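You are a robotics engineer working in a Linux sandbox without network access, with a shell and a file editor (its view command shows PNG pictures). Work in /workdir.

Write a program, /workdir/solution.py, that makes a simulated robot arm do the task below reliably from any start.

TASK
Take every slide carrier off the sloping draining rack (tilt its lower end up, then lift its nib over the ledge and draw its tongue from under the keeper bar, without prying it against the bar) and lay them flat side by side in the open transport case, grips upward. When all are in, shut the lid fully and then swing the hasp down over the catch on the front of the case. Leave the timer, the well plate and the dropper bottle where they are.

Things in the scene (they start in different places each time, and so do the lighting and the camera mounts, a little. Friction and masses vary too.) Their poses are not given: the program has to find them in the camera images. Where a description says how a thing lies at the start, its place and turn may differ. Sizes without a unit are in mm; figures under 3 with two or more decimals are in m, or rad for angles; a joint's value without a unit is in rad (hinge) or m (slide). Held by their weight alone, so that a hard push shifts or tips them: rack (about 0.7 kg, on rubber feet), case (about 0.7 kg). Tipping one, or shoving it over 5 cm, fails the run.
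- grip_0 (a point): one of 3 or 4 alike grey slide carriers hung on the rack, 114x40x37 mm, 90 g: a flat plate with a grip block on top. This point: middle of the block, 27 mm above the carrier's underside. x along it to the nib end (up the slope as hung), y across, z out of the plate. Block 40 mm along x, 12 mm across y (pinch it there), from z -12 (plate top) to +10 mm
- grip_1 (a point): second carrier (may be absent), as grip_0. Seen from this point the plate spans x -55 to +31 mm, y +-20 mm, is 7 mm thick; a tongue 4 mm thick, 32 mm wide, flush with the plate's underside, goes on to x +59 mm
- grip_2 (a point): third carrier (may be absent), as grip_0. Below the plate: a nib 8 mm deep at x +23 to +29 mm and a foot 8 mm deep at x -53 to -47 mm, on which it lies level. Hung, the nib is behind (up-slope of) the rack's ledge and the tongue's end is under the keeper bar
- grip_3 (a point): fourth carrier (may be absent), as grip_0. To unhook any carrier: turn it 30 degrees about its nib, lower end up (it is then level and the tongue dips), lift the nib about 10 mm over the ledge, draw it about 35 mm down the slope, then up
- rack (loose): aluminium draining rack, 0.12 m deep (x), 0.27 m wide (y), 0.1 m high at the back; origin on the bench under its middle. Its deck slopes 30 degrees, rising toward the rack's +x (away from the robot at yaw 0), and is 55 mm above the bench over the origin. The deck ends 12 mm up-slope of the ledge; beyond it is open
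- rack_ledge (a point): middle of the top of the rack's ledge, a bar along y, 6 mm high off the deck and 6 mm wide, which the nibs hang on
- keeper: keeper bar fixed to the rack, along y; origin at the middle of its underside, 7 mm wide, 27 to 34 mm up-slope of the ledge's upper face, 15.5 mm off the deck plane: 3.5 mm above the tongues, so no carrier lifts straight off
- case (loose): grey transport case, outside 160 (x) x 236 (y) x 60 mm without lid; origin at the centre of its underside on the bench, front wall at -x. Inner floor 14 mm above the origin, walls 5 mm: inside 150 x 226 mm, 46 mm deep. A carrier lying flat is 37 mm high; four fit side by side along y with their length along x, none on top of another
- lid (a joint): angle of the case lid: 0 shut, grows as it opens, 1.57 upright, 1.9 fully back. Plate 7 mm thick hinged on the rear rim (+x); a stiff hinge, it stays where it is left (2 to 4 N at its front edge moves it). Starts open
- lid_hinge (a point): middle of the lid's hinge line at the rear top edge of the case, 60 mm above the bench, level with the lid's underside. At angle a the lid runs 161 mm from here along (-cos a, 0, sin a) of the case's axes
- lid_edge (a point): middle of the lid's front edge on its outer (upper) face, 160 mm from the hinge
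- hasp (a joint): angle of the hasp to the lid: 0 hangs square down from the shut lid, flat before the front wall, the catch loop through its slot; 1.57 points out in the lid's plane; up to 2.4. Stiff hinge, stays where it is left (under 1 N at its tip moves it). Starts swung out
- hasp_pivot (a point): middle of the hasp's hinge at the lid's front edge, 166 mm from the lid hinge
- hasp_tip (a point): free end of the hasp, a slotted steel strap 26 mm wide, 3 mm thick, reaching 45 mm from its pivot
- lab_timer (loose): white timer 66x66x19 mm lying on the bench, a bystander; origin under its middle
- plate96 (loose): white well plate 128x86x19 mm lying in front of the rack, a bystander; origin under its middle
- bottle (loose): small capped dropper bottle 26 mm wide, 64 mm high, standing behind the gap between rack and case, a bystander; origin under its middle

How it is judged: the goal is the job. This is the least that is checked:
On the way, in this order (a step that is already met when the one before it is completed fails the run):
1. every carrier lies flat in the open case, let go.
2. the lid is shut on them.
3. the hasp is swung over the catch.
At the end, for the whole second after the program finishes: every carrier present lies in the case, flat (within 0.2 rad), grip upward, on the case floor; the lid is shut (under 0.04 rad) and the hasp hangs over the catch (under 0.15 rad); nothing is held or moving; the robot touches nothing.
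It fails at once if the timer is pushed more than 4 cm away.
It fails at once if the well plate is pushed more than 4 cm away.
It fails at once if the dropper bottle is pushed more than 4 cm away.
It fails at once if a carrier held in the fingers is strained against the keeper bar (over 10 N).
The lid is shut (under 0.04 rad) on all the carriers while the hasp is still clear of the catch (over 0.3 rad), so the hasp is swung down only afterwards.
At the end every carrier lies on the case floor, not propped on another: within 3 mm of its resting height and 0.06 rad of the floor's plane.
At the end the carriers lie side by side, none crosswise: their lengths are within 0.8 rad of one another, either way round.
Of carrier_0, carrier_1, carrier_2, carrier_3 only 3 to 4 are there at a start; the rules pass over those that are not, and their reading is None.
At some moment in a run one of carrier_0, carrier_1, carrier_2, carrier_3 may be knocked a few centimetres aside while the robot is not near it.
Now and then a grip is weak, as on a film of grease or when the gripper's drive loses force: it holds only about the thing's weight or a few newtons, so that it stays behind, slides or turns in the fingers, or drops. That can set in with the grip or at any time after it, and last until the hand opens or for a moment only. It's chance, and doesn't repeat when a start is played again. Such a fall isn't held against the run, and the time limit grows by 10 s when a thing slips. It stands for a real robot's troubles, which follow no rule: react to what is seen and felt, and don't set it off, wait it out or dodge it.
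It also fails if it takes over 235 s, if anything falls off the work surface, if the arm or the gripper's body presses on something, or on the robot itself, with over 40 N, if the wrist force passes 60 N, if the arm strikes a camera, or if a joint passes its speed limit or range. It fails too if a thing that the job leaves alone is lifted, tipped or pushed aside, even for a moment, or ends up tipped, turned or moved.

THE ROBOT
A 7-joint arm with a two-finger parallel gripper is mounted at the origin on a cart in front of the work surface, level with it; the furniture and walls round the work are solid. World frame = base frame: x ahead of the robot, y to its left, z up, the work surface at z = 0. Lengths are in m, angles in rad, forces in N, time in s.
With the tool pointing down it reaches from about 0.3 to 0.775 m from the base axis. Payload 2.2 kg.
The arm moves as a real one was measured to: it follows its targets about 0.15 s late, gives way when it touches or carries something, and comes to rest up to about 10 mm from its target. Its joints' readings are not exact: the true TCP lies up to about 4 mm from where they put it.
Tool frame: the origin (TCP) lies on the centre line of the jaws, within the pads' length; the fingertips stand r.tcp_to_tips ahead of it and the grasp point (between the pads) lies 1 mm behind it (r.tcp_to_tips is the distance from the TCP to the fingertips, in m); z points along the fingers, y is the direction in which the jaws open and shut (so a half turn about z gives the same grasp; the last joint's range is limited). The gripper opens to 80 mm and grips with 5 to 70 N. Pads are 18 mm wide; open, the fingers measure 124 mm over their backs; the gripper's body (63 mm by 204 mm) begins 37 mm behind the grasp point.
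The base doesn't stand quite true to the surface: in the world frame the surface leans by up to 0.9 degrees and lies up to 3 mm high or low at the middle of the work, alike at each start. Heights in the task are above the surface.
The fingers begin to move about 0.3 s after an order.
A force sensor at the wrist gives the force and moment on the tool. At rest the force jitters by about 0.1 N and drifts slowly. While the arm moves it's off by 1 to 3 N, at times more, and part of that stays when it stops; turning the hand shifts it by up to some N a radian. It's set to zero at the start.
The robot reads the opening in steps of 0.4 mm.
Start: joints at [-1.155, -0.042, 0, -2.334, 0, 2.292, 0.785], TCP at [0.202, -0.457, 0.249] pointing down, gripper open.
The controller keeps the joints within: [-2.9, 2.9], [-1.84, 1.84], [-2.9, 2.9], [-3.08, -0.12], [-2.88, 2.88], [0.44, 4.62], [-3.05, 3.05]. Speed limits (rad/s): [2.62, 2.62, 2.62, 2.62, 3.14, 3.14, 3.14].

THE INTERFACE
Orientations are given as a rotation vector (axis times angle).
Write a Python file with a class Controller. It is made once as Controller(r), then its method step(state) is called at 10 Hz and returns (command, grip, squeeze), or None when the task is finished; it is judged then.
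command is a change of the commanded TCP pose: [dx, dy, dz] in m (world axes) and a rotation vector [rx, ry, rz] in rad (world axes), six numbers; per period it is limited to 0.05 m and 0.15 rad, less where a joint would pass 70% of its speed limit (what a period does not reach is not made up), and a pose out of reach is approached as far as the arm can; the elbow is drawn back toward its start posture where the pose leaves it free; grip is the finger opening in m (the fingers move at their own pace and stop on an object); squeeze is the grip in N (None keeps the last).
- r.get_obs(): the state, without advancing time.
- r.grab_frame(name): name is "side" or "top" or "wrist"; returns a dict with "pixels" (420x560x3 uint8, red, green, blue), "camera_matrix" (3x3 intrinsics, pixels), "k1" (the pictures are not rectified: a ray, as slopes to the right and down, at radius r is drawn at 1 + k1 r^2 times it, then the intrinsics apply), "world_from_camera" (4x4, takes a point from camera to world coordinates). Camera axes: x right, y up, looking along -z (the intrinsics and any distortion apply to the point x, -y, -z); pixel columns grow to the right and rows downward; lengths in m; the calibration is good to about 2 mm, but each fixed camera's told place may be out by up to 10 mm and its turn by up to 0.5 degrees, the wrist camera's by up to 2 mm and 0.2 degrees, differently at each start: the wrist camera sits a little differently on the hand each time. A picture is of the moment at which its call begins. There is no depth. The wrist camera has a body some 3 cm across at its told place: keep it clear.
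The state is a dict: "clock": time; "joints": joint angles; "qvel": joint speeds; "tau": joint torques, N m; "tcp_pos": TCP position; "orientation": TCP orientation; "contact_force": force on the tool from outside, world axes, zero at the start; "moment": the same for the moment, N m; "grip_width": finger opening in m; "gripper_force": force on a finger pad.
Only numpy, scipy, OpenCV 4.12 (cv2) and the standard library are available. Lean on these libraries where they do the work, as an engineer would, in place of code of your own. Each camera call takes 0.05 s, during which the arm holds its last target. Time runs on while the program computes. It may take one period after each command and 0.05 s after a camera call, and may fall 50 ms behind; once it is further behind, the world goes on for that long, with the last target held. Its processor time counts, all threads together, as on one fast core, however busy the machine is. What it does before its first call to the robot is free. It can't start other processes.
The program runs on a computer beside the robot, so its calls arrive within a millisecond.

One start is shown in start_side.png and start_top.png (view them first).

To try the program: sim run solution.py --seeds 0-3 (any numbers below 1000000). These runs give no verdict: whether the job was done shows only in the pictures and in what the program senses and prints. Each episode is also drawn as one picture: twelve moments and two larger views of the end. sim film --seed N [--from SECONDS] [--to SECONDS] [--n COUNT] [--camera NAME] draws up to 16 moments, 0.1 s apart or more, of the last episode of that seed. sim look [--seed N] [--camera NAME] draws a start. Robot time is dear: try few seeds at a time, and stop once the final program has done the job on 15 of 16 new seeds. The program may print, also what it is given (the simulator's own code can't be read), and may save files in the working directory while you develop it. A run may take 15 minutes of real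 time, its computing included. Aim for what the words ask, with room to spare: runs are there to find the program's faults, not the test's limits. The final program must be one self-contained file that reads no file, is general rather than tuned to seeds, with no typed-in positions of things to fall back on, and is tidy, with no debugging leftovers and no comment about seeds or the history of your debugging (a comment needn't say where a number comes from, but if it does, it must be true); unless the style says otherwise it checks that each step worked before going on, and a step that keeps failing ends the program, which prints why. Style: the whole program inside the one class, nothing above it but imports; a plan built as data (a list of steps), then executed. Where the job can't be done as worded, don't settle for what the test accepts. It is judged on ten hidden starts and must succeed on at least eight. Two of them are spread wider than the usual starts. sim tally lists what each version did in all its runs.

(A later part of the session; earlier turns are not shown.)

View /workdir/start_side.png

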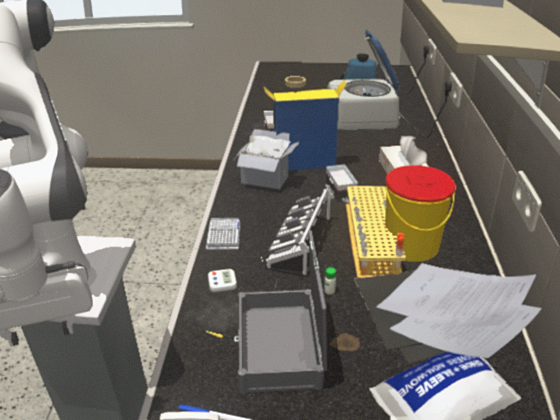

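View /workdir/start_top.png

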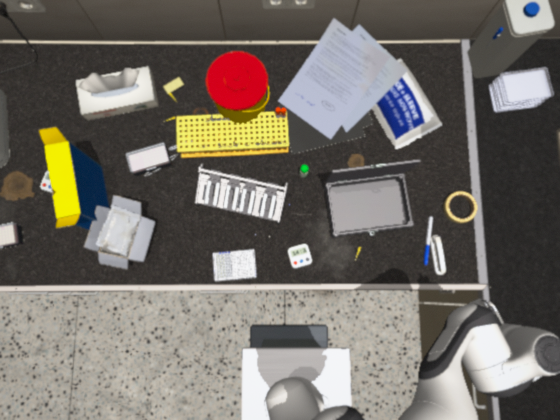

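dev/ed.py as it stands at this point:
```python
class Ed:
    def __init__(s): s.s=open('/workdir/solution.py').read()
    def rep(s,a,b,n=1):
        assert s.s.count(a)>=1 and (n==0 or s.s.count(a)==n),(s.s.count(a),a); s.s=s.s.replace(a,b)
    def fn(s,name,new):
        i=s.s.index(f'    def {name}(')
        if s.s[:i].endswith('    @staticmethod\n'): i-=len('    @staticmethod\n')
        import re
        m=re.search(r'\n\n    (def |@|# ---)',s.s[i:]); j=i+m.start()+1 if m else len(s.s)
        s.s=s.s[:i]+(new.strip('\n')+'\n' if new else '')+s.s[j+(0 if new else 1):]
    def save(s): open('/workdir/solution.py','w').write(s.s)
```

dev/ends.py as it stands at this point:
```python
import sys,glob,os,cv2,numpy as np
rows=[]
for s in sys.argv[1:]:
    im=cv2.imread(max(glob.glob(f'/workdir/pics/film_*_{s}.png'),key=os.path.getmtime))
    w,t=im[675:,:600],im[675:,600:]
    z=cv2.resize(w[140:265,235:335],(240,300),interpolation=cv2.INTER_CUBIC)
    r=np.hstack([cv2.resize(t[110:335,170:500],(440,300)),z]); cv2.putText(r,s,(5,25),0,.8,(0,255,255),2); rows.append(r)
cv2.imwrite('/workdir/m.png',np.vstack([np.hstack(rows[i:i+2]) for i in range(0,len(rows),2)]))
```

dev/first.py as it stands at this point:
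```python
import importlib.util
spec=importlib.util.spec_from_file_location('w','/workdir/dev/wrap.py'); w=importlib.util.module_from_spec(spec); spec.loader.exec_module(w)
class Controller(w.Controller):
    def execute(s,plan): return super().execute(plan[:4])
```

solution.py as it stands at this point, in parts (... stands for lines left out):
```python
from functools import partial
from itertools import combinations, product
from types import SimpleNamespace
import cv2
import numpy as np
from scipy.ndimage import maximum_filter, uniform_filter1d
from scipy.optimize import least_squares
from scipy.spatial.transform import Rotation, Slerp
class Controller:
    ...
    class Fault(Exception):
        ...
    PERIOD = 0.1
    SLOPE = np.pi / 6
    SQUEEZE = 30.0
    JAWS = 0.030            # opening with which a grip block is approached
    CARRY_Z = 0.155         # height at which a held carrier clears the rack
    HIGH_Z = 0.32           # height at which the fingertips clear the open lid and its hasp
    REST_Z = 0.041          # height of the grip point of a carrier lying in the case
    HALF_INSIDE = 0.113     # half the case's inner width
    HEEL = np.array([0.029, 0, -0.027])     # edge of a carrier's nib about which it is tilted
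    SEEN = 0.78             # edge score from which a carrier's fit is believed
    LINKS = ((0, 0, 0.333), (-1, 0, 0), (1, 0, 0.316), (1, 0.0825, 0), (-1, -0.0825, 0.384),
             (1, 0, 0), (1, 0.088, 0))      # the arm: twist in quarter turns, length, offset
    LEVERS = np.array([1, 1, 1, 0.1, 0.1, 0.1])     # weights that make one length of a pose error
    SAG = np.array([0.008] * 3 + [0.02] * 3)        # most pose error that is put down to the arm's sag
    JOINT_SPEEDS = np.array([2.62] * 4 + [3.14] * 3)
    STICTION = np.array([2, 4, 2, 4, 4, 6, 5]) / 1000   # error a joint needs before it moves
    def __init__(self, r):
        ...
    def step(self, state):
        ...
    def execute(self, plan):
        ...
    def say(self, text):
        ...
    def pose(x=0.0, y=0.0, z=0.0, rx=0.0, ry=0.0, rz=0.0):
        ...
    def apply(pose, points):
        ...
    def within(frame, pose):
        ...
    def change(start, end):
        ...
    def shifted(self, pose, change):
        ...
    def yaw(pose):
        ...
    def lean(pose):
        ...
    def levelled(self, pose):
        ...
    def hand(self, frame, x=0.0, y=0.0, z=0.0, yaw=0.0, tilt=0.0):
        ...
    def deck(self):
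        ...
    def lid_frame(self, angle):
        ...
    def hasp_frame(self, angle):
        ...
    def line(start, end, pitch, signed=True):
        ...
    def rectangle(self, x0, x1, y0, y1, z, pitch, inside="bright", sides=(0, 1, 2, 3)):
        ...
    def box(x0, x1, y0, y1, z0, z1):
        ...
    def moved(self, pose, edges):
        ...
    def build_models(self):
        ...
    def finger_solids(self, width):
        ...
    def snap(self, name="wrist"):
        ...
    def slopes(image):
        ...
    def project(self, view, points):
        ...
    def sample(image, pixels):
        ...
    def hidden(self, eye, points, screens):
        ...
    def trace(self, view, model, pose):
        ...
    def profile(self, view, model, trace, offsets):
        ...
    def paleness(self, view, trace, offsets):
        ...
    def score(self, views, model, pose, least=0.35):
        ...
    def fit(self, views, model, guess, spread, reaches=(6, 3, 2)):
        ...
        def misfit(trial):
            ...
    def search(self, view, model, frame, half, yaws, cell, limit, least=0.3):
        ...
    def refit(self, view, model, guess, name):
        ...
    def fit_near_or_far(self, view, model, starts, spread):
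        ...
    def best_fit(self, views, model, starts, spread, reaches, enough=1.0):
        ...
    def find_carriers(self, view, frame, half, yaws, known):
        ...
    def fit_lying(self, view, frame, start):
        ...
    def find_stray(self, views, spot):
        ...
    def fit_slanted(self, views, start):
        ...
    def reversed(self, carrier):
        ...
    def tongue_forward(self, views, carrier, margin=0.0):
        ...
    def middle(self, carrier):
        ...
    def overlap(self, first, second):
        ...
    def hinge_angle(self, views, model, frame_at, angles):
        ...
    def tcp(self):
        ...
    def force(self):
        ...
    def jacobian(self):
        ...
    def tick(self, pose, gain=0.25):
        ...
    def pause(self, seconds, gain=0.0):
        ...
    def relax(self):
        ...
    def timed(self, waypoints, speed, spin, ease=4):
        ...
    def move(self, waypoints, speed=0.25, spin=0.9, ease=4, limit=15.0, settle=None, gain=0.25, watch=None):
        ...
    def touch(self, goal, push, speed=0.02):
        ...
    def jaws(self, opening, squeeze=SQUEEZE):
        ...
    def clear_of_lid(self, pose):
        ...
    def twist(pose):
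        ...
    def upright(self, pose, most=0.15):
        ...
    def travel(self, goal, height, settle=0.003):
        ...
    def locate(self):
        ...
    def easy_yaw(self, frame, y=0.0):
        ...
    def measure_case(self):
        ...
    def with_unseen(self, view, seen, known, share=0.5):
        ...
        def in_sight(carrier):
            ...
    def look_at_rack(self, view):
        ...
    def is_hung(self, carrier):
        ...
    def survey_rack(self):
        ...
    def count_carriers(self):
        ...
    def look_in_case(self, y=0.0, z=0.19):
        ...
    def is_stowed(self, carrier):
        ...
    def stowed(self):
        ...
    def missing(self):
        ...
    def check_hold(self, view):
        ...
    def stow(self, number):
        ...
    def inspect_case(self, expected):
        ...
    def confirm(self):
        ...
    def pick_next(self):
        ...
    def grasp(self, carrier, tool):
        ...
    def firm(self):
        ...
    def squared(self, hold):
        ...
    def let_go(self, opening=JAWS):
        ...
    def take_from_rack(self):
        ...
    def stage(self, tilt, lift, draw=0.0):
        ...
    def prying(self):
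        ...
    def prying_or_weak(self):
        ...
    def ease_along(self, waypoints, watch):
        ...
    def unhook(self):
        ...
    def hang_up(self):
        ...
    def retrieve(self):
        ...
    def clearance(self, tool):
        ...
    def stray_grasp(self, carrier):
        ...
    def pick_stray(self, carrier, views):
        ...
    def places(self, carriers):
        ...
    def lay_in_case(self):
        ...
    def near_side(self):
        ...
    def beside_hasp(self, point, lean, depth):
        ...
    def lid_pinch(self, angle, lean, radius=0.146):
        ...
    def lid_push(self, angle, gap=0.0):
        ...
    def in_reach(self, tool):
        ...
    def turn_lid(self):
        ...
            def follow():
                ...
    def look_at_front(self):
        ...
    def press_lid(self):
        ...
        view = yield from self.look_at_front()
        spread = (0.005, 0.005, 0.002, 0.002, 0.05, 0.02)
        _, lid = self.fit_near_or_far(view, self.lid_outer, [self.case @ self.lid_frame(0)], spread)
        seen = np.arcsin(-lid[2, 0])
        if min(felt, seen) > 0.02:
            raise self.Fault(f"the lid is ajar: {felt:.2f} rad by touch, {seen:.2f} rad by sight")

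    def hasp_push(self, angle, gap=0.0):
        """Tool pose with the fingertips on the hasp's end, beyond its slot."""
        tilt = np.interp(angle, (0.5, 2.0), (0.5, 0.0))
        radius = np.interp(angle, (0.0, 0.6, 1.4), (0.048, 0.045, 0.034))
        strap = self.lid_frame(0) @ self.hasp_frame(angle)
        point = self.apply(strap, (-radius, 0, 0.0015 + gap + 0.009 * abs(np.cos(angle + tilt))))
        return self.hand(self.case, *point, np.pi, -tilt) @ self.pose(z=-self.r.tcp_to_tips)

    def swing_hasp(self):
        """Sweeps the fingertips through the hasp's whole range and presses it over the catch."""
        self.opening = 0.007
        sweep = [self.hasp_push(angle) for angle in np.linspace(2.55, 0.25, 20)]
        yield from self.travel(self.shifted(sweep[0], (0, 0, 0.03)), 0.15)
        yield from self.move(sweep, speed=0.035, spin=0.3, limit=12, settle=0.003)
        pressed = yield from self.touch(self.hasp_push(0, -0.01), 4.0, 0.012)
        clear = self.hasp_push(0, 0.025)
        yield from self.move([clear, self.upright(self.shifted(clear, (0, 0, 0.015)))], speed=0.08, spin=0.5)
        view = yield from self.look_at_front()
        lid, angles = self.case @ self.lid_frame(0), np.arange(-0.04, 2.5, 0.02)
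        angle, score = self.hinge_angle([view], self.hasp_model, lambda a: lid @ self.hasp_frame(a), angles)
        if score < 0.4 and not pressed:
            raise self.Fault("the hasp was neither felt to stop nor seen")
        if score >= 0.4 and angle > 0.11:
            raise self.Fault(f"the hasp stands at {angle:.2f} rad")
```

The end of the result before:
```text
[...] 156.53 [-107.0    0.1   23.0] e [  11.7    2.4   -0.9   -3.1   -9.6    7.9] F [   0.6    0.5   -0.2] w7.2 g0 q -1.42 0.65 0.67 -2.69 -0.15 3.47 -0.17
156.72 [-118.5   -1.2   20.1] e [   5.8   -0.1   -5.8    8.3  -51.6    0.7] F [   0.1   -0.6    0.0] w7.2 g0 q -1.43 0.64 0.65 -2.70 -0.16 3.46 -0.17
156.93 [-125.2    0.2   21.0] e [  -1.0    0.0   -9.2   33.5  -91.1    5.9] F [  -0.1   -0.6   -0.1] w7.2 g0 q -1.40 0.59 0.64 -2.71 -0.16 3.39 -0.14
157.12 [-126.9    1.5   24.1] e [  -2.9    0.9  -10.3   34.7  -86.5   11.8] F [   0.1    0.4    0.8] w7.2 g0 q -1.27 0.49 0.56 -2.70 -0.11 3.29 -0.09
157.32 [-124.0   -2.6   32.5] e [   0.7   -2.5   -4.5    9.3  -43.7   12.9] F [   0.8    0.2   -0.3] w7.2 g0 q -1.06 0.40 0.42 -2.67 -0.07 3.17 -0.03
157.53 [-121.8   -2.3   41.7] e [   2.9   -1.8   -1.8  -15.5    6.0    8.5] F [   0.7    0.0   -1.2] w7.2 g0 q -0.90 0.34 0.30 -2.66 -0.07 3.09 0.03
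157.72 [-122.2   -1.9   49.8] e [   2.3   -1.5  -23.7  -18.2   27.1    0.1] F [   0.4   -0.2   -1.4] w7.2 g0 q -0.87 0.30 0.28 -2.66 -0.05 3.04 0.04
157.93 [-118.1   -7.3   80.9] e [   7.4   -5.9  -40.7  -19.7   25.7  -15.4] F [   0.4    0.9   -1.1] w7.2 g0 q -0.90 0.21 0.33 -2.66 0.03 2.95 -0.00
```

```bash
cd /workdir/dev; python3 - <<'E'
from ed import Ed
e=Ed()
e.fn('hasp_push','''
    def hasp_push(self, angle, gap=0.0):
        """Tool pose with the fingertips' leading edge on the hasp's end, beyond the slot that could catch it."""
        tilt = np.interp(angle, (0.5, 2.0), (0.5, 0.0))
        strap = self.lid_frame(0) @ self.hasp_frame(angle)
        point = self.apply(strap, (-0.048, 0, 0.0015 + gap + 0.009 * max(0, np.cos(angle + tilt))))
        return self.hand(self.case, *point, np.pi, -tilt) @ self.pose(z=-self.r.tcp_to_tips)

    def leave_hasp(self):
        """Backs away from the case before rising, so as not to lift the hasp and the lid."""
        clear = self.shifted(self.wanted[-1], self.case[:3, :3] @ (-0.03, 0, 0.01))
        yield from self.move([clear, self.upright(self.shifted(clear, (0, 0, 0.008)))], speed=0.08, spin=0.5, limit=25)
''')
e.rep('''        yield from self.move(sweep, speed=0.035, spin=0.3, limit=12, settle=0.003)
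''','''        try:
            yield from self.move(sweep, speed=0.035, spin=0.3, limit=10, settle=0.003)
        except self.Fault:
            yield from self.leave_hasp()
            raise
''')
e.rep('''        clear = self.hasp_push(0, 0.025)
        yield from self.move([clear, self.upright(self.shifted(clear, (0, 0, 0.015)))], speed=0.08, spin=0.5)
''','''        yield from self.leave_hasp()
''')
e.save()
E
cat > hasp.py <<'E'
import importlib.util, numpy as np
spec=importlib.util.spec_from_file_location('w','/workdir/dev/wrap.py'); w=importlib.util.module_from_spec(spec); spec.loader.exec_module(w)
class Controller(w.Controller):
    """Lid and hasp only, with an aiming error added in the hasp step."""
    err=None; peak=0
    def execute(s,plan): return super().execute(plan[:2]+plan[-3:])
    def hasp_push(s,a,gap=0):
        if s.err is None:
            rng=np.random.default_rng(int(abs(s.r.frames[0]['world_from_camera'][0,3])*1e7)); r=rng.choice([-1,1])
            s.err=np.array([-2*r,rng.choice([-3,3]),-2*r])*1e-3; s.say(f'  error {s.err*1e3}'); s.t0=s.state['clock']
        return s.shifted(super().hasp_push(a,gap),s.err)
    def touch(s,g,p,*a):
        if p==4.0:
            F=np.array([l[0]['contact_force'] for l in s.log[-50:]]); s.say(f'  sweep force range {np.ptp(F,axis=0)} zmin {min(l[0]["tcp_pos"][2] for l in s.log[-50:])*1e3:.0f}')
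        o=yield from super().touch(g,p,*a)
        if p==4.0: s.say('  '+s.notes[-1][1]+f" F {np.array(s.state['contact_force'])}")
        return o
E
cd ..; awk 'length>120{print FNR": "$0}' solution.py; sim run dev/hasp.py --seeds 508,515,134,130,135,516,517,518 | grep -v -E "drawn|printed|key|case: done|lid_inner"; python3 dev/ends.py 508 515 134 130 135 516 517 518
```

View /workdir/m.png

```text
seed 508: ran (41.72 s, 1.32 s of it while the program computed)
  peaks (forces smoothed over 0.04 s; joint_speed as a share of its limit): {'wrist_N': 15.34, 'joint_speed': 0.64}
    [ 17.8 s] turn the lid down: done
    [ 26.0 s]   lid 0.000 case moved [-7.625  3.776 -1.781 -0.422  2.309 75.363]
    [ 26.0 s] press the lid shut: done
    [ 26.0 s]   error [-2.  3. -2.]
    [ 34.0 s]   sweep force range [2.471 2.315 2.399] zmin 17
    [ 36.0 s]   touch True [-95.525   2.541  21.768] F [-1.963  1.022  1.634]
    [ 40.2 s]   lid 0.000 case moved [7.225 0.134 0.145 0.    0.    5.135]
    [ 40.2 s]   hasp_model -0.02 score 0.77
    [ 40.2 s] swing the hasp down: done
seed 515: ran (38.97 s, 0.87 s of it while the program computed)
  peaks (forces smoothed over 0.04 s; joint_speed as a share of its limit): {'wrist_N': 11.04, 'joint_speed': 0.45}
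    [ 16.2 s] turn the lid down: done
    [ 24.1 s]   lid 0.000 case moved [-4.862  6.283 -2.091 -0.959  1.925 80.695]
    [ 24.1 s] press the lid shut: done
    [ 24.1 s]   error [2. 3. 2.]
    [ 32.0 s]   sweep force range [1.657 1.837 3.557] zmin 20
    [ 33.3 s]   touch True [-101.412    3.652   27.503] F [0.321 1.087 1.524]
    [ 37.5 s]   lid 0.000 case moved [1.147 0.074 0.131 0.    0.    1.846]
    [ 37.5 s]   hasp_model -0.02 score 0.82
    [ 37.5 s] swing the hasp down: done
seed 134: ran (41.87 s, 0.97 s of it while the program computed)
  peaks (forces smoothed over 0.04 s; joint_speed as a share of its limit): {'wrist_N': 15.97, 'joint_speed': 0.55}
    [ 18.0 s] turn the lid down: done
    [ 26.2 s]   lid 0.007 case moved [-9.191  7.124 -1.575 -0.817  2.439 65.212]
    [ 26.2 s] press the lid shut: done
    [ 26.2 s]   error [ 2. -3.  2.]
    [ 34.2 s]   sweep force range [2.618 2.03  2.231] zmin 20
    [ 36.2 s]   touch True [-91.796  -4.108  25.829] F [-1.249  1.356  2.454]
    [ 40.4 s]   lid 0.007 case moved [ 9.095  0.414  0.226  0.     0.    11.448]
    [ 40.4 s]   hasp_model -0.04 score 0.64
    [ 40.4 s] swing the hasp down: done
seed 130: ran (41.2 s, 1.2 s of it while the program computed)
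  peaks (forces smoothed over 0.04 s; joint_speed as a share of its limit): {'wrist_N': 7.54, 'joint_speed': 0.39}
    [ 16.9 s] turn the lid down: done
    [ 24.9 s]   lid 0.001 case moved [-5.26   2.074 -2.034 -0.094  0.791 71.73 ]
    [ 24.9 s] press the lid shut: done
    [ 24.9 s]   error [2. 3. 2.]
    [ 33.1 s]   sweep force range [2.285 2.109 2.169] zmin 21
    [ 35.5 s]   touch False [-87.477   2.343  27.835] F [-1.786  0.972  0.66 ]
    [ 39.7 s]   lid 0.001 case moved [16.052  0.578  0.056  0.     0.     2.049]
    [ 39.7 s]   hasp_model -0.04 score 0.67
    [ 39.7 s] swing the hasp down: done
seed 135: ran (43.67 s, 1.17 s of it while the program computed)
  peaks (forces smoothed over 0.04 s; joint_speed as a share of its limit): {'wrist_N': 12.72, 'joint_speed': 0.37}
    [ 19.4 s] turn the lid down: done
    [ 27.7 s]   lid 0.008 case moved [-12.058   7.098  -1.833   0.036   1.303  74.364]
    [ 27.7 s] press the lid shut: done
    [ 27.7 s]   error [-2. -3. -2.]
    [ 35.5 s]   sweep force range [2.317 1.657 3.193] zmin 15
    [ 37.9 s]   touch False [-91.263  -3.136  21.331] F [-1.414 -0.692 -0.805]
    [ 42.2 s]   lid 0.008 case moved [8.92  0.183 0.14  0.    0.    8.96 ]
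    [ 42.2 s]   hasp_model -0.04 score 0.85
    [ 42.2 s] swing the hasp down: done
seed 516: ran (42.06 s, 1.36 s of it while the program computed)
  peaks (forces smoothed over 0.04 s; joint_speed as a share of its limit): {'wrist_N': 12.46, 'joint_speed': 0.37}
    [ 17.3 s] turn the lid down: done
    [ 25.5 s]   lid 0.008 case moved [-5.751  2.613 -0.949  0.3   -0.156 50.085]
    [ 25.5 s] press the lid shut: done
    [ 25.5 s]   error [-2.  3. -2.]
    [ 33.9 s]   sweep force range [2.941 1.985 2.041] zmin 18
    [ 36.3 s]   touch False [-91.531   2.721  23.652] F [-2.176  0.838  0.146]
    [ 40.5 s]   lid 0.008 case moved [9.301 0.58  0.296 0.    0.    6.698]
    [ 40.5 s]   hasp_model -0.02 score 0.81
    [ 40.5 s] swing the hasp down: done
seed 517: ran (41.48 s, 1.18 s of it while the program computed)
  peaks (forces smoothed over 0.04 s; joint_speed as a share of its limit): {'wrist_N': 14.85, 'joint_speed': 0.42}
    [ 17.1 s] turn the lid down: done
    [ 25.3 s]   lid 0.005 case moved [-5.177  4.143 -2.958  0.278  1.853 55.494]
    [ 25.3 s] press the lid shut: done
    [ 25.3 s]   error [-2.  3. -2.]
    [ 33.4 s]   sweep force range [2.709 1.682 2.723] zmin 17
    [ 35.8 s]   touch False [-91.526   2.401  24.407] F [-1.891  1.48   2.935]
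    [ 40.0 s]   lid 0.005 case moved [ 8.777 -0.754  0.321  0.     0.     2.192]
    [ 40.0 s]   hasp_model 0.02 score 0.77
    [ 40.0 s] swing the hasp down: done
seed 518: ran (41.39 s, 1.19 s of it while the program computed)
  peaks (forces smoothed over 0.04 s; joint_speed as a share of its limit): {'wrist_N': 13.86, 'joint_speed': 0.35}
    [ 16.9 s] turn the lid down: done
    [ 25.1 s]   lid 0.000 case moved [-5.891  2.387 -2.277 -0.667  1.58  46.065]
    [ 25.1 s] press the lid shut: done
    [ 25.1 s]   error [ 2. -3.  2.]
    [ 33.3 s]   sweep force range [2.826 2.039 2.384] zmin 21
    [ 35.7 s]   touch False [-87.512  -3.905  27.125] F [-1.959  0.165  0.683]
    [ 39.9 s]   lid 0.000 case moved [12.794 -0.017  0.149  0.     0.    11.009]
    [ 39.9 s]   hasp_model -0.04 score 0.66
    [ 39.9 s] swing the hasp down: done
8 run
```

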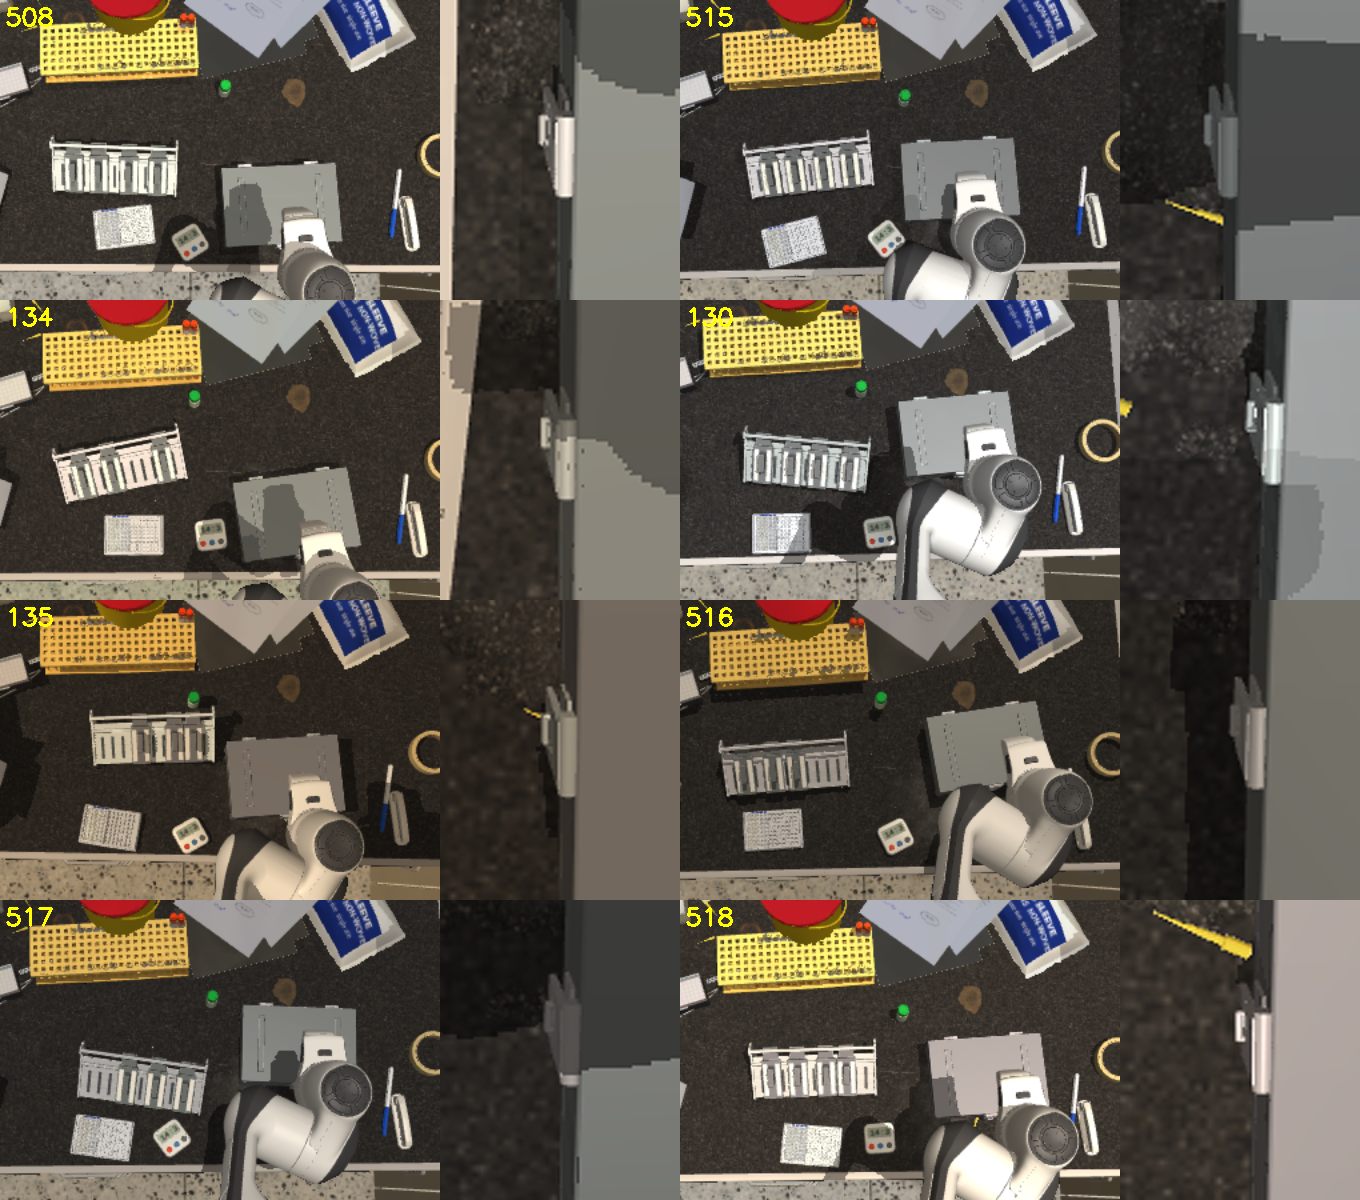

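```bash
cd /workdir; cp solution.py dev/final_c.py; F="(case|carriers|is one|lid down|shut): done$|drawn|printed"; sim run solution.py --seeds 600-603 | tee dev/acc1.txt | grep -v -E "$F"; sim run solution.py --seeds 604-607 | tee dev/acc2.txt | grep -v -E "$F"; python3 dev/ends.py 600 601 602 603 604 605 606 607; sim tally | tail -1
```

View /workdir/m.png

```text
seed 600: ran (133.66 s, 5.86 s of it while the program computed)
  peaks (forces smoothed over 0.04 s; joint_speed as a share of its limit): {'wrist_N': 11.52, 'joint_speed': 0.7}
    [  8.4 s] 3 carriers on the rack
    [ 17.4 s] stow carrier 1, if there is one: try 1 failed: the grip is not firm
    [132.2 s] swing the hasp down: done
seed 601: ran (132.89 s, 6.29 s of it while the program computed)
  peaks (forces smoothed over 0.04 s; joint_speed as a share of its limit): {'wrist_N': 13.44, 'joint_speed': 0.7}
    [  8.7 s] 3 carriers on the rack
    [ 44.0 s] stow carrier 2, if there is one: try 1 failed: the grip is not firm
    [131.4 s] swing the hasp down: done
seed 602: ran (123.94 s, 5.54 s of it while the program computed)
  peaks (forces smoothed over 0.04 s; joint_speed as a share of its limit): {'wrist_N': 15.6, 'joint_speed': 0.69}
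    [  8.4 s] 3 carriers on the rack
    [122.5 s] swing the hasp down: done
seed 603: ran (148.27 s, 6.08 s of it while the program computed)
  peaks (forces smoothed over 0.04 s; joint_speed as a share of its limit): {'wrist_N': 14.17, 'joint_speed': 0.7}
    [  8.6 s] 4 carriers on the rack
    [146.8 s] swing the hasp down: done
4 run
seed 604: ran (149.84 s, 6.64 s of it while the program computed)
  peaks (forces smoothed over 0.04 s; joint_speed as a share of its limit): {'wrist_N': 15.32, 'joint_speed': 0.7}
    [  8.9 s] 4 carriers on the rack
    [148.3 s] swing the hasp down: done
seed 605: ran (127.42 s, 5.72 s of it while the program computed)
  peaks (forces smoothed over 0.04 s; joint_speed as a share of its limit): {'wrist_N': 13.96, 'joint_speed': 0.7}
    [  8.7 s] 3 carriers on the rack
    [126.0 s] swing the hasp down: done
seed 606: ran (182.24 s, 7.49 s of it while the program computed)
  peaks (forces smoothed over 0.04 s; joint_speed as a share of its limit): {'wrist_N': 11.24, 'joint_speed': 0.7}
    [  9.1 s] 4 carriers on the rack
    [ 25.8 s] stow carrier 1, if there is one: try 1 failed: the grip has gone weak
    [ 39.6 s] stow carrier 1, if there is one: try 2 failed: the grip has gone weak
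    [180.8 s] swing the hasp down: done
seed 607: ran (130.34 s, 6.04 s of it while the program computed)
  peaks (forces smoothed over 0.04 s; joint_speed as a share of its limit): {'wrist_N': 15.59, 'joint_speed': 0.69}
    [  8.9 s] 3 carriers on the rack
    [128.8 s] swing the hasp down: done
4 run
version 18, solution.py as it stands: 8 runs, on seeds 600-607; peak wrist force 16 N, highest fall 0 mm, largest shift of a thing to be left alone 0 mm
```

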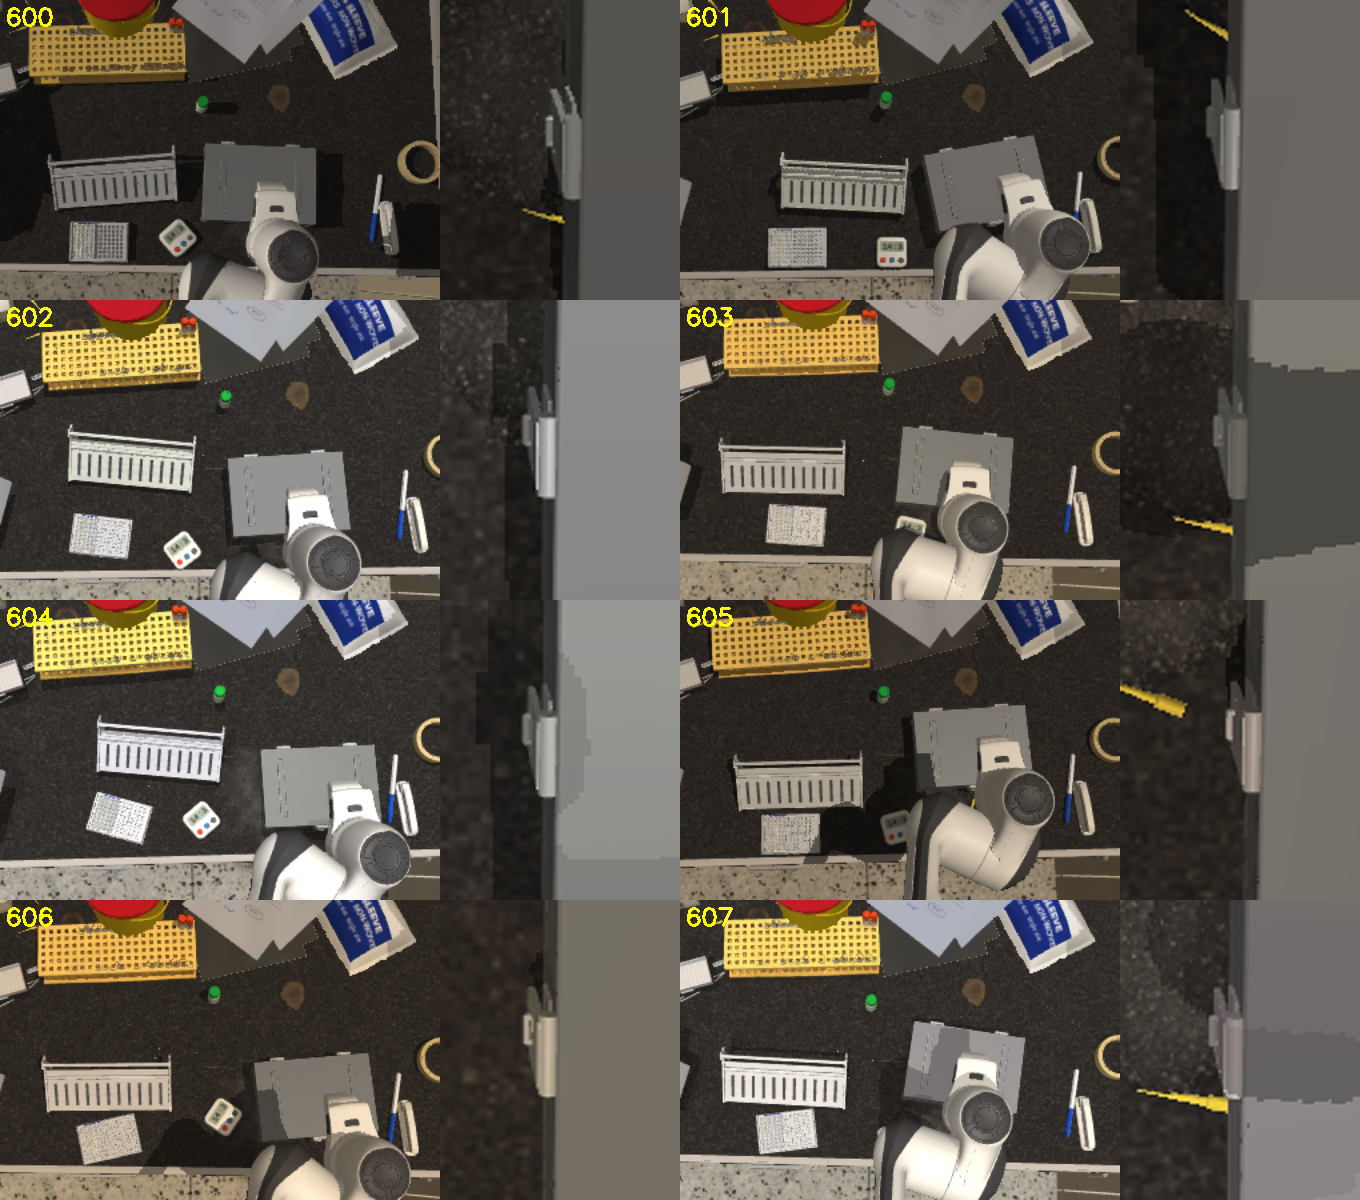

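```bash
cd /workdir; F="(case|carriers|is one|lid down|shut): done$|drawn|printed"; sim run solution.py --seeds 608-611 | tee dev/acc3.txt | grep -v -E "$F"; sim run solution.py --seeds 612-615 | tee dev/acc4.txt | grep -v -E "$F"; python3 dev/ends.py 608 609 610 611 612 613 614 615; sim tally | tail -8; cmp solution.py dev/final_c.py
python3 - <<'E'
import re,subprocess,cv2,numpy as np
txt=''.join(open(f'/workdir/dev/acc{i}.txt').read() for i in (1,2,3,4)); ims=[]
for s,b in re.findall(r'seed (\d+): (?:ran|stopped)(.*?)(?=\nseed |\Z)',txt,re.S):
    m=re.search(r'\[\s*([\d.]+) s\] confirm that all are in the case: done',b)
    if not m: print('no confirm',s); continue
    t=float(m.group(1)); o=subprocess.run(f'sim film --seed {s} --from {t} --to {t+.2} --n 1 --camera wrist',shell=True,capture_output=True,text=True).stdout
    im=cv2.imread(o.split('picture: ')[1].split()[0]); h=im.shape[0]; im=cv2.resize(im[:,:h*4//3],(400,300)); cv2.putText(im,s+' n='+re.search(r'(\d) carriers on',b).group(1),(230,290),0,.7,(0,255,255),2); ims.append(im)
while len(ims)%4: ims.append(ims[0]*0)
cv2.imwrite('/workdir/m2.png',np.vstack([np.hstack(ims[i:i+4]) for i in range(0,len(ims),4)]))
E
```

View /workdir/m.png

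View /workdir/m2.png

```text
seed 608: ran (129.1 s, 5.8 s of it while the program computed)
  peaks (forces smoothed over 0.04 s; joint_speed as a share of its limit): {'wrist_N': 13.96, 'joint_speed': 0.69}
    [  9.0 s] 3 carriers on the rack
    [127.6 s] swing the hasp down: done
seed 609: ran (133.55 s, 6.05 s of it while the program computed)
  peaks (forces smoothed over 0.04 s; joint_speed as a share of its limit): {'wrist_N': 13.01, 'joint_speed': 0.67}
    [  8.9 s] 3 carriers on the rack
    [ 42.4 s] stow carrier 2, if there is one: try 1 failed: the grip is not firm
    [132.1 s] swing the hasp down: done
seed 610: ran (155.47 s, 7.62 s of it while the program computed)
  peaks (forces smoothed over 0.04 s; joint_speed as a share of its limit): {'wrist_N': 10.03, 'joint_speed': 0.69}
    [  9.1 s] 4 carriers on the rack
    [153.9 s] swing the hasp down: done
seed 611: ran (169.35 s, 7.4 s of it while the program computed)
  peaks (forces smoothed over 0.04 s; joint_speed as a share of its limit): {'wrist_N': 12.3, 'joint_speed': 0.69}
    [  8.9 s] 4 carriers on the rack
    [ 21.0 s] stow carrier 1, if there is one: try 1 failed: the grip has gone weak
    [109.3 s] stow carrier 4, if there is one: try 1 failed: the grip is not firm
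    [167.9 s] swing the hasp down: done
4 run
seed 612: ran (126.55 s, 5.65 s of it while the program computed)
  peaks (forces smoothed over 0.04 s; joint_speed as a share of its limit): {'wrist_N': 14.38, 'joint_speed': 0.7}
    [  8.6 s] 3 carriers on the rack
    [125.1 s] swing the hasp down: done
seed 613: ran (176.84 s, 6.99 s of it while the program computed)
  peaks (forces smoothed over 0.04 s; joint_speed as a share of its limit): {'wrist_N': 15.11, 'joint_speed': 0.65}
    [  8.9 s] 4 carriers on the rack
    [ 47.7 s] stow carrier 2, if there is one: try 1 failed: the grip has gone weak
    [ 56.2 s] stow carrier 2, if there is one: try 2 failed: the grip is not firm
    [116.5 s] stow carrier 4, if there is one: try 1 failed: the grip is not firm
    [175.4 s] swing the hasp down: done
seed 614: ran (122.67 s, 5.88 s of it while the program computed)
  peaks (forces smoothed over 0.04 s; joint_speed as a share of its limit): {'wrist_N': 11.88, 'joint_speed': 0.7}
    [  8.5 s] 3 carriers on the rack
    [121.2 s] swing the hasp down: done
seed 615: ran (152.48 s, 6.63 s of it while the program computed)
  peaks (forces smoothed over 0.04 s; joint_speed as a share of its limit): {'wrist_N': 14.93, 'joint_speed': 0.6}
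    [  8.5 s] 3 carriers on the rack
    [ 44.3 s] stow carrier 2, if there is one: try 1 failed: the grip is not firm
    [ 80.2 s] stow carrier 3, if there is one: try 1 failed: the grip has gone weak
    [ 88.7 s] stow carrier 3, if there is one: try 2 failed: the grip is not firm
    [150.9 s] swing the hasp down: done
4 run
version 11, dev/weak.py: 3 runs, on seeds 302-304; peak wrist force 14 N, highest fall 100 mm, largest shift of a thing to be left alone 6 mm
version 12, solution.py: 16 runs, on seeds 400-415; peak wrist force 66 N, highest fall 0 mm, largest shift of a thing to be left alone 0 mm
version 13, dev/first.py: 2 runs, on seeds 404,407; peak wrist force 9 N, highest fall 0 mm, largest shift of a thing to be left alone 0 mm
version 14, dev/second.py: 1 runs, on seeds 409; peak wrist force 62 N, highest fall 0 mm, largest shift of a thing to be left alone 0 mm
version 15, dev/probe7.py: 1 runs, on seeds 409; peak wrist force 0 N, highest fall 0 mm, largest shift of a thing to be left alone 0 mm
version 16, solution.py: 16 runs, on seeds 500-515; peak wrist force 17 N, highest fall 0 mm, largest shift of a thing to be left alone 0 mm
version 17, dev/hasp.py: 8 runs, on seeds 130,134-135,508,515-518; peak wrist force 16 N, highest fall 0 mm, largest shift of a thing to be left alone 0 mm
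version 18, solution.py as it stands: 16 runs, on seeds 600-615; peak wrist force 16 N, highest fall 0 mm, largest shift of a thing to be left alone 0 mm
```

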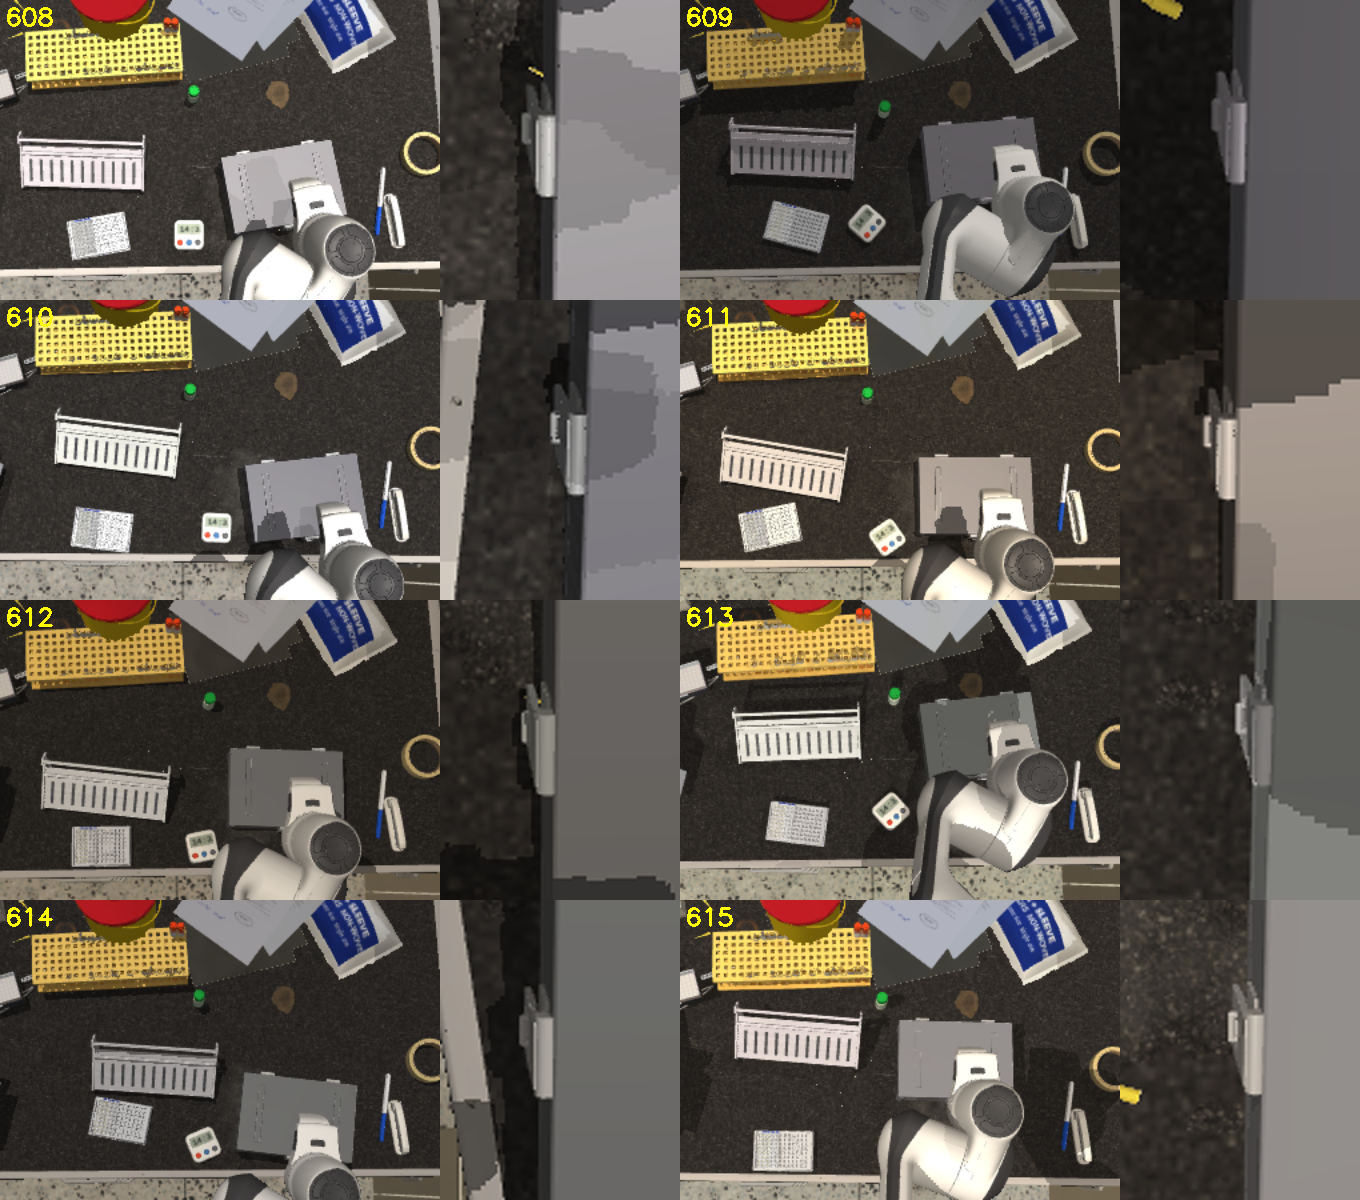

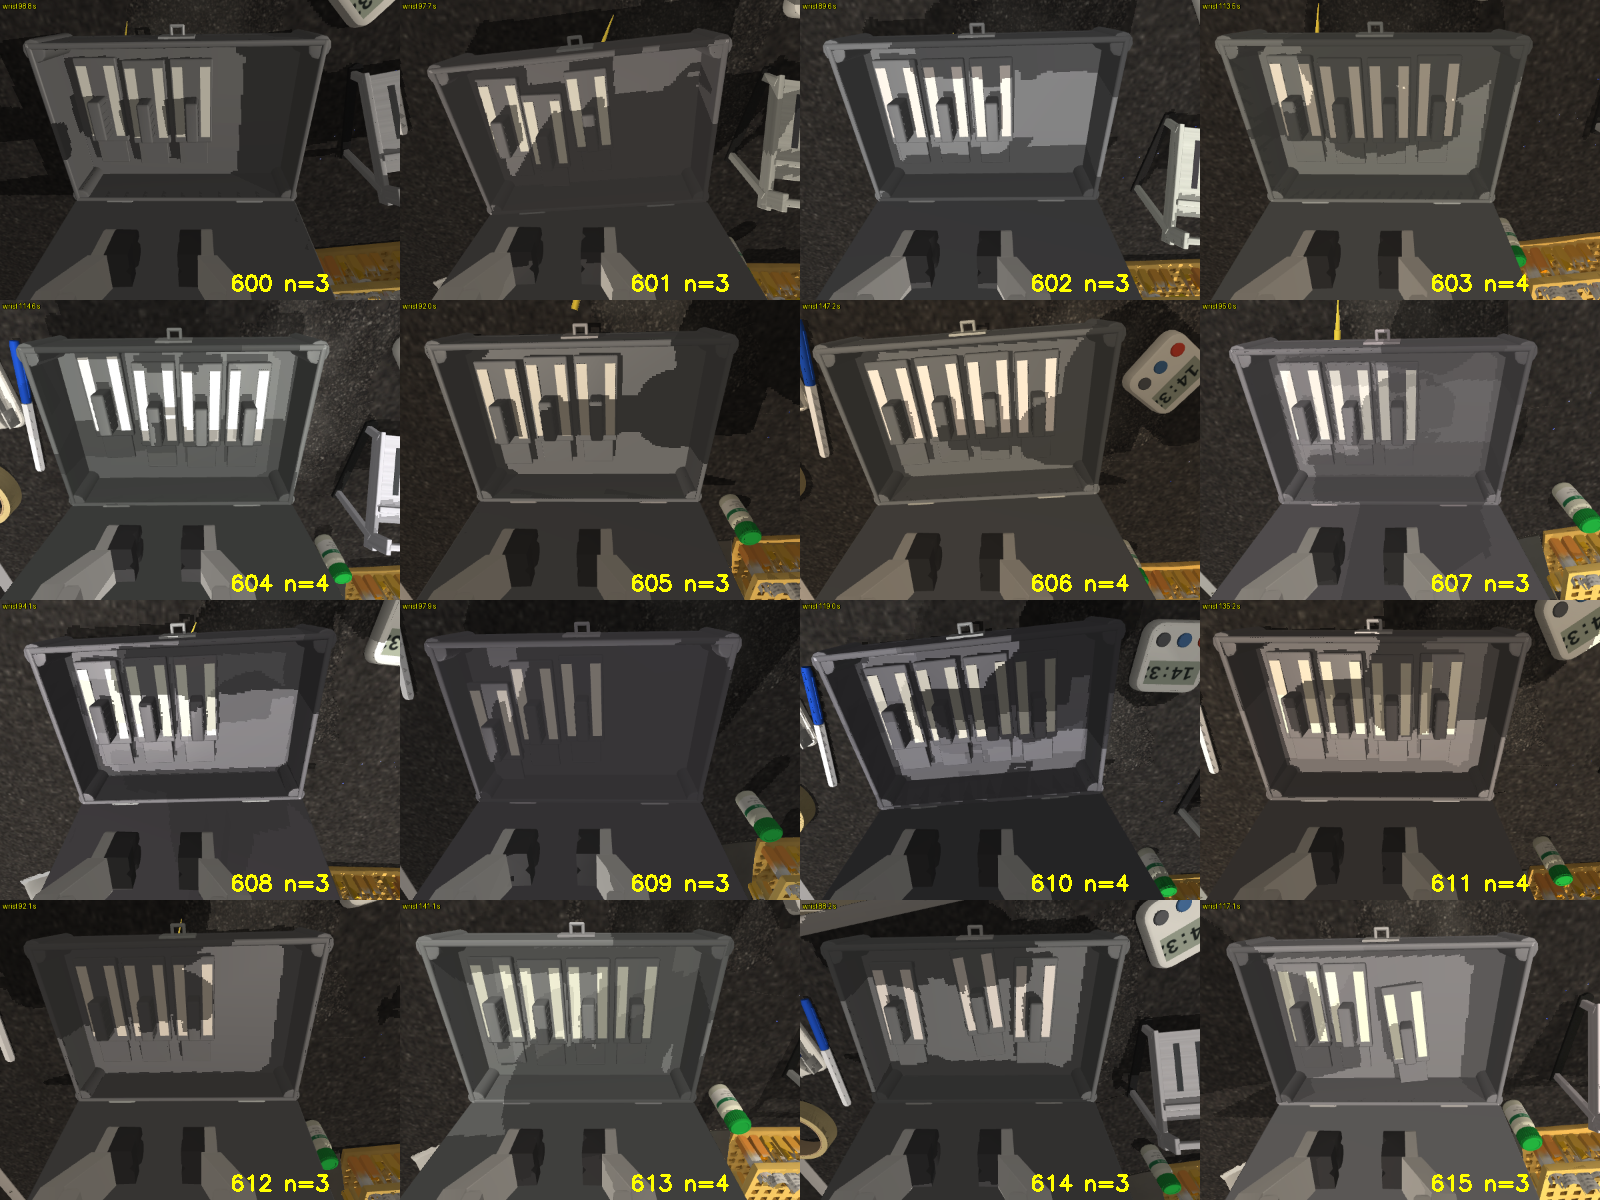

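```bash
cd /workdir; grep -n -i -E "seed|debug|todo|open\(|pickle" solution.py; grep -n "#" solution.py | grep -v "# ----"; awk 'length>120' solution.py | wc -l; wc -l solution.py
```

```text
26:    JAWS = 0.030            # opening with which a grip block is approached
27:    CARRY_Z = 0.155         # height at which a held carrier clears the rack
28:    HIGH_Z = 0.32           # height at which the fingertips clear the open lid and its hasp
29:    REST_Z = 0.041          # height of the grip point of a carrier lying in the case
30:    HALF_INSIDE = 0.113     # half the case's inner width
31:    HEEL = np.array([0.029, 0, -0.027])     # edge of a carrier's nib about which it is tilted
32:    SEEN = 0.78             # edge score from which a carrier's fit is believed
34:             (1, 0, 0), (1, 0.088, 0))      # the arm: twist in quarter turns, length, offset
35:    LEVERS = np.array([1, 1, 1, 0.1, 0.1, 0.1])     # weights that make one length of a pose error
36:    SAG = np.array([0.008] * 3 + [0.02] * 3)        # most pose error that is put down to the arm's sag
38:    STICTION = np.array([2, 4, 2, 4, 4, 6, 5]) / 1000   # error a joint needs before it moves
44:        self.target = self.tcp()        # the pose commanded so far
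45:        self.wanted = [self.tcp()] * 3  # the latest poses asked for, newest last
46:        self.trim = np.zeros(6)         # offset of the command that cancels the arm's sag
47:        self.backlog = 0.0              # how far the last command had to be cut short
49:        self.held = None                # pose of the held carrier in the tool frame
53:        self.hung, self.inside = [], []  # poses of the carriers on the rack and in the case
54:        self.hook = None                # deck axes at the nib of the held carrier, as it hung
55:        self.unloaded = np.zeros(3)     # wrist force just before the fingers last shut
56:        self.last_seen = None           # where the carrier last handled was
203:        # The shut lid's front edge is left out: the lit front wall below it can look the same.
229:        grey += 25 + 1.5 * np.maximum(0, grey - 205)    # damps noise in the dark, stretches glare
491:            self.target = self.shifted(self.target, self.trim - trim)   # the rest is motion the arm left out
962:            # A knocked carrier may lie just where the held one hides the floor.
0
1118 solution.py
```

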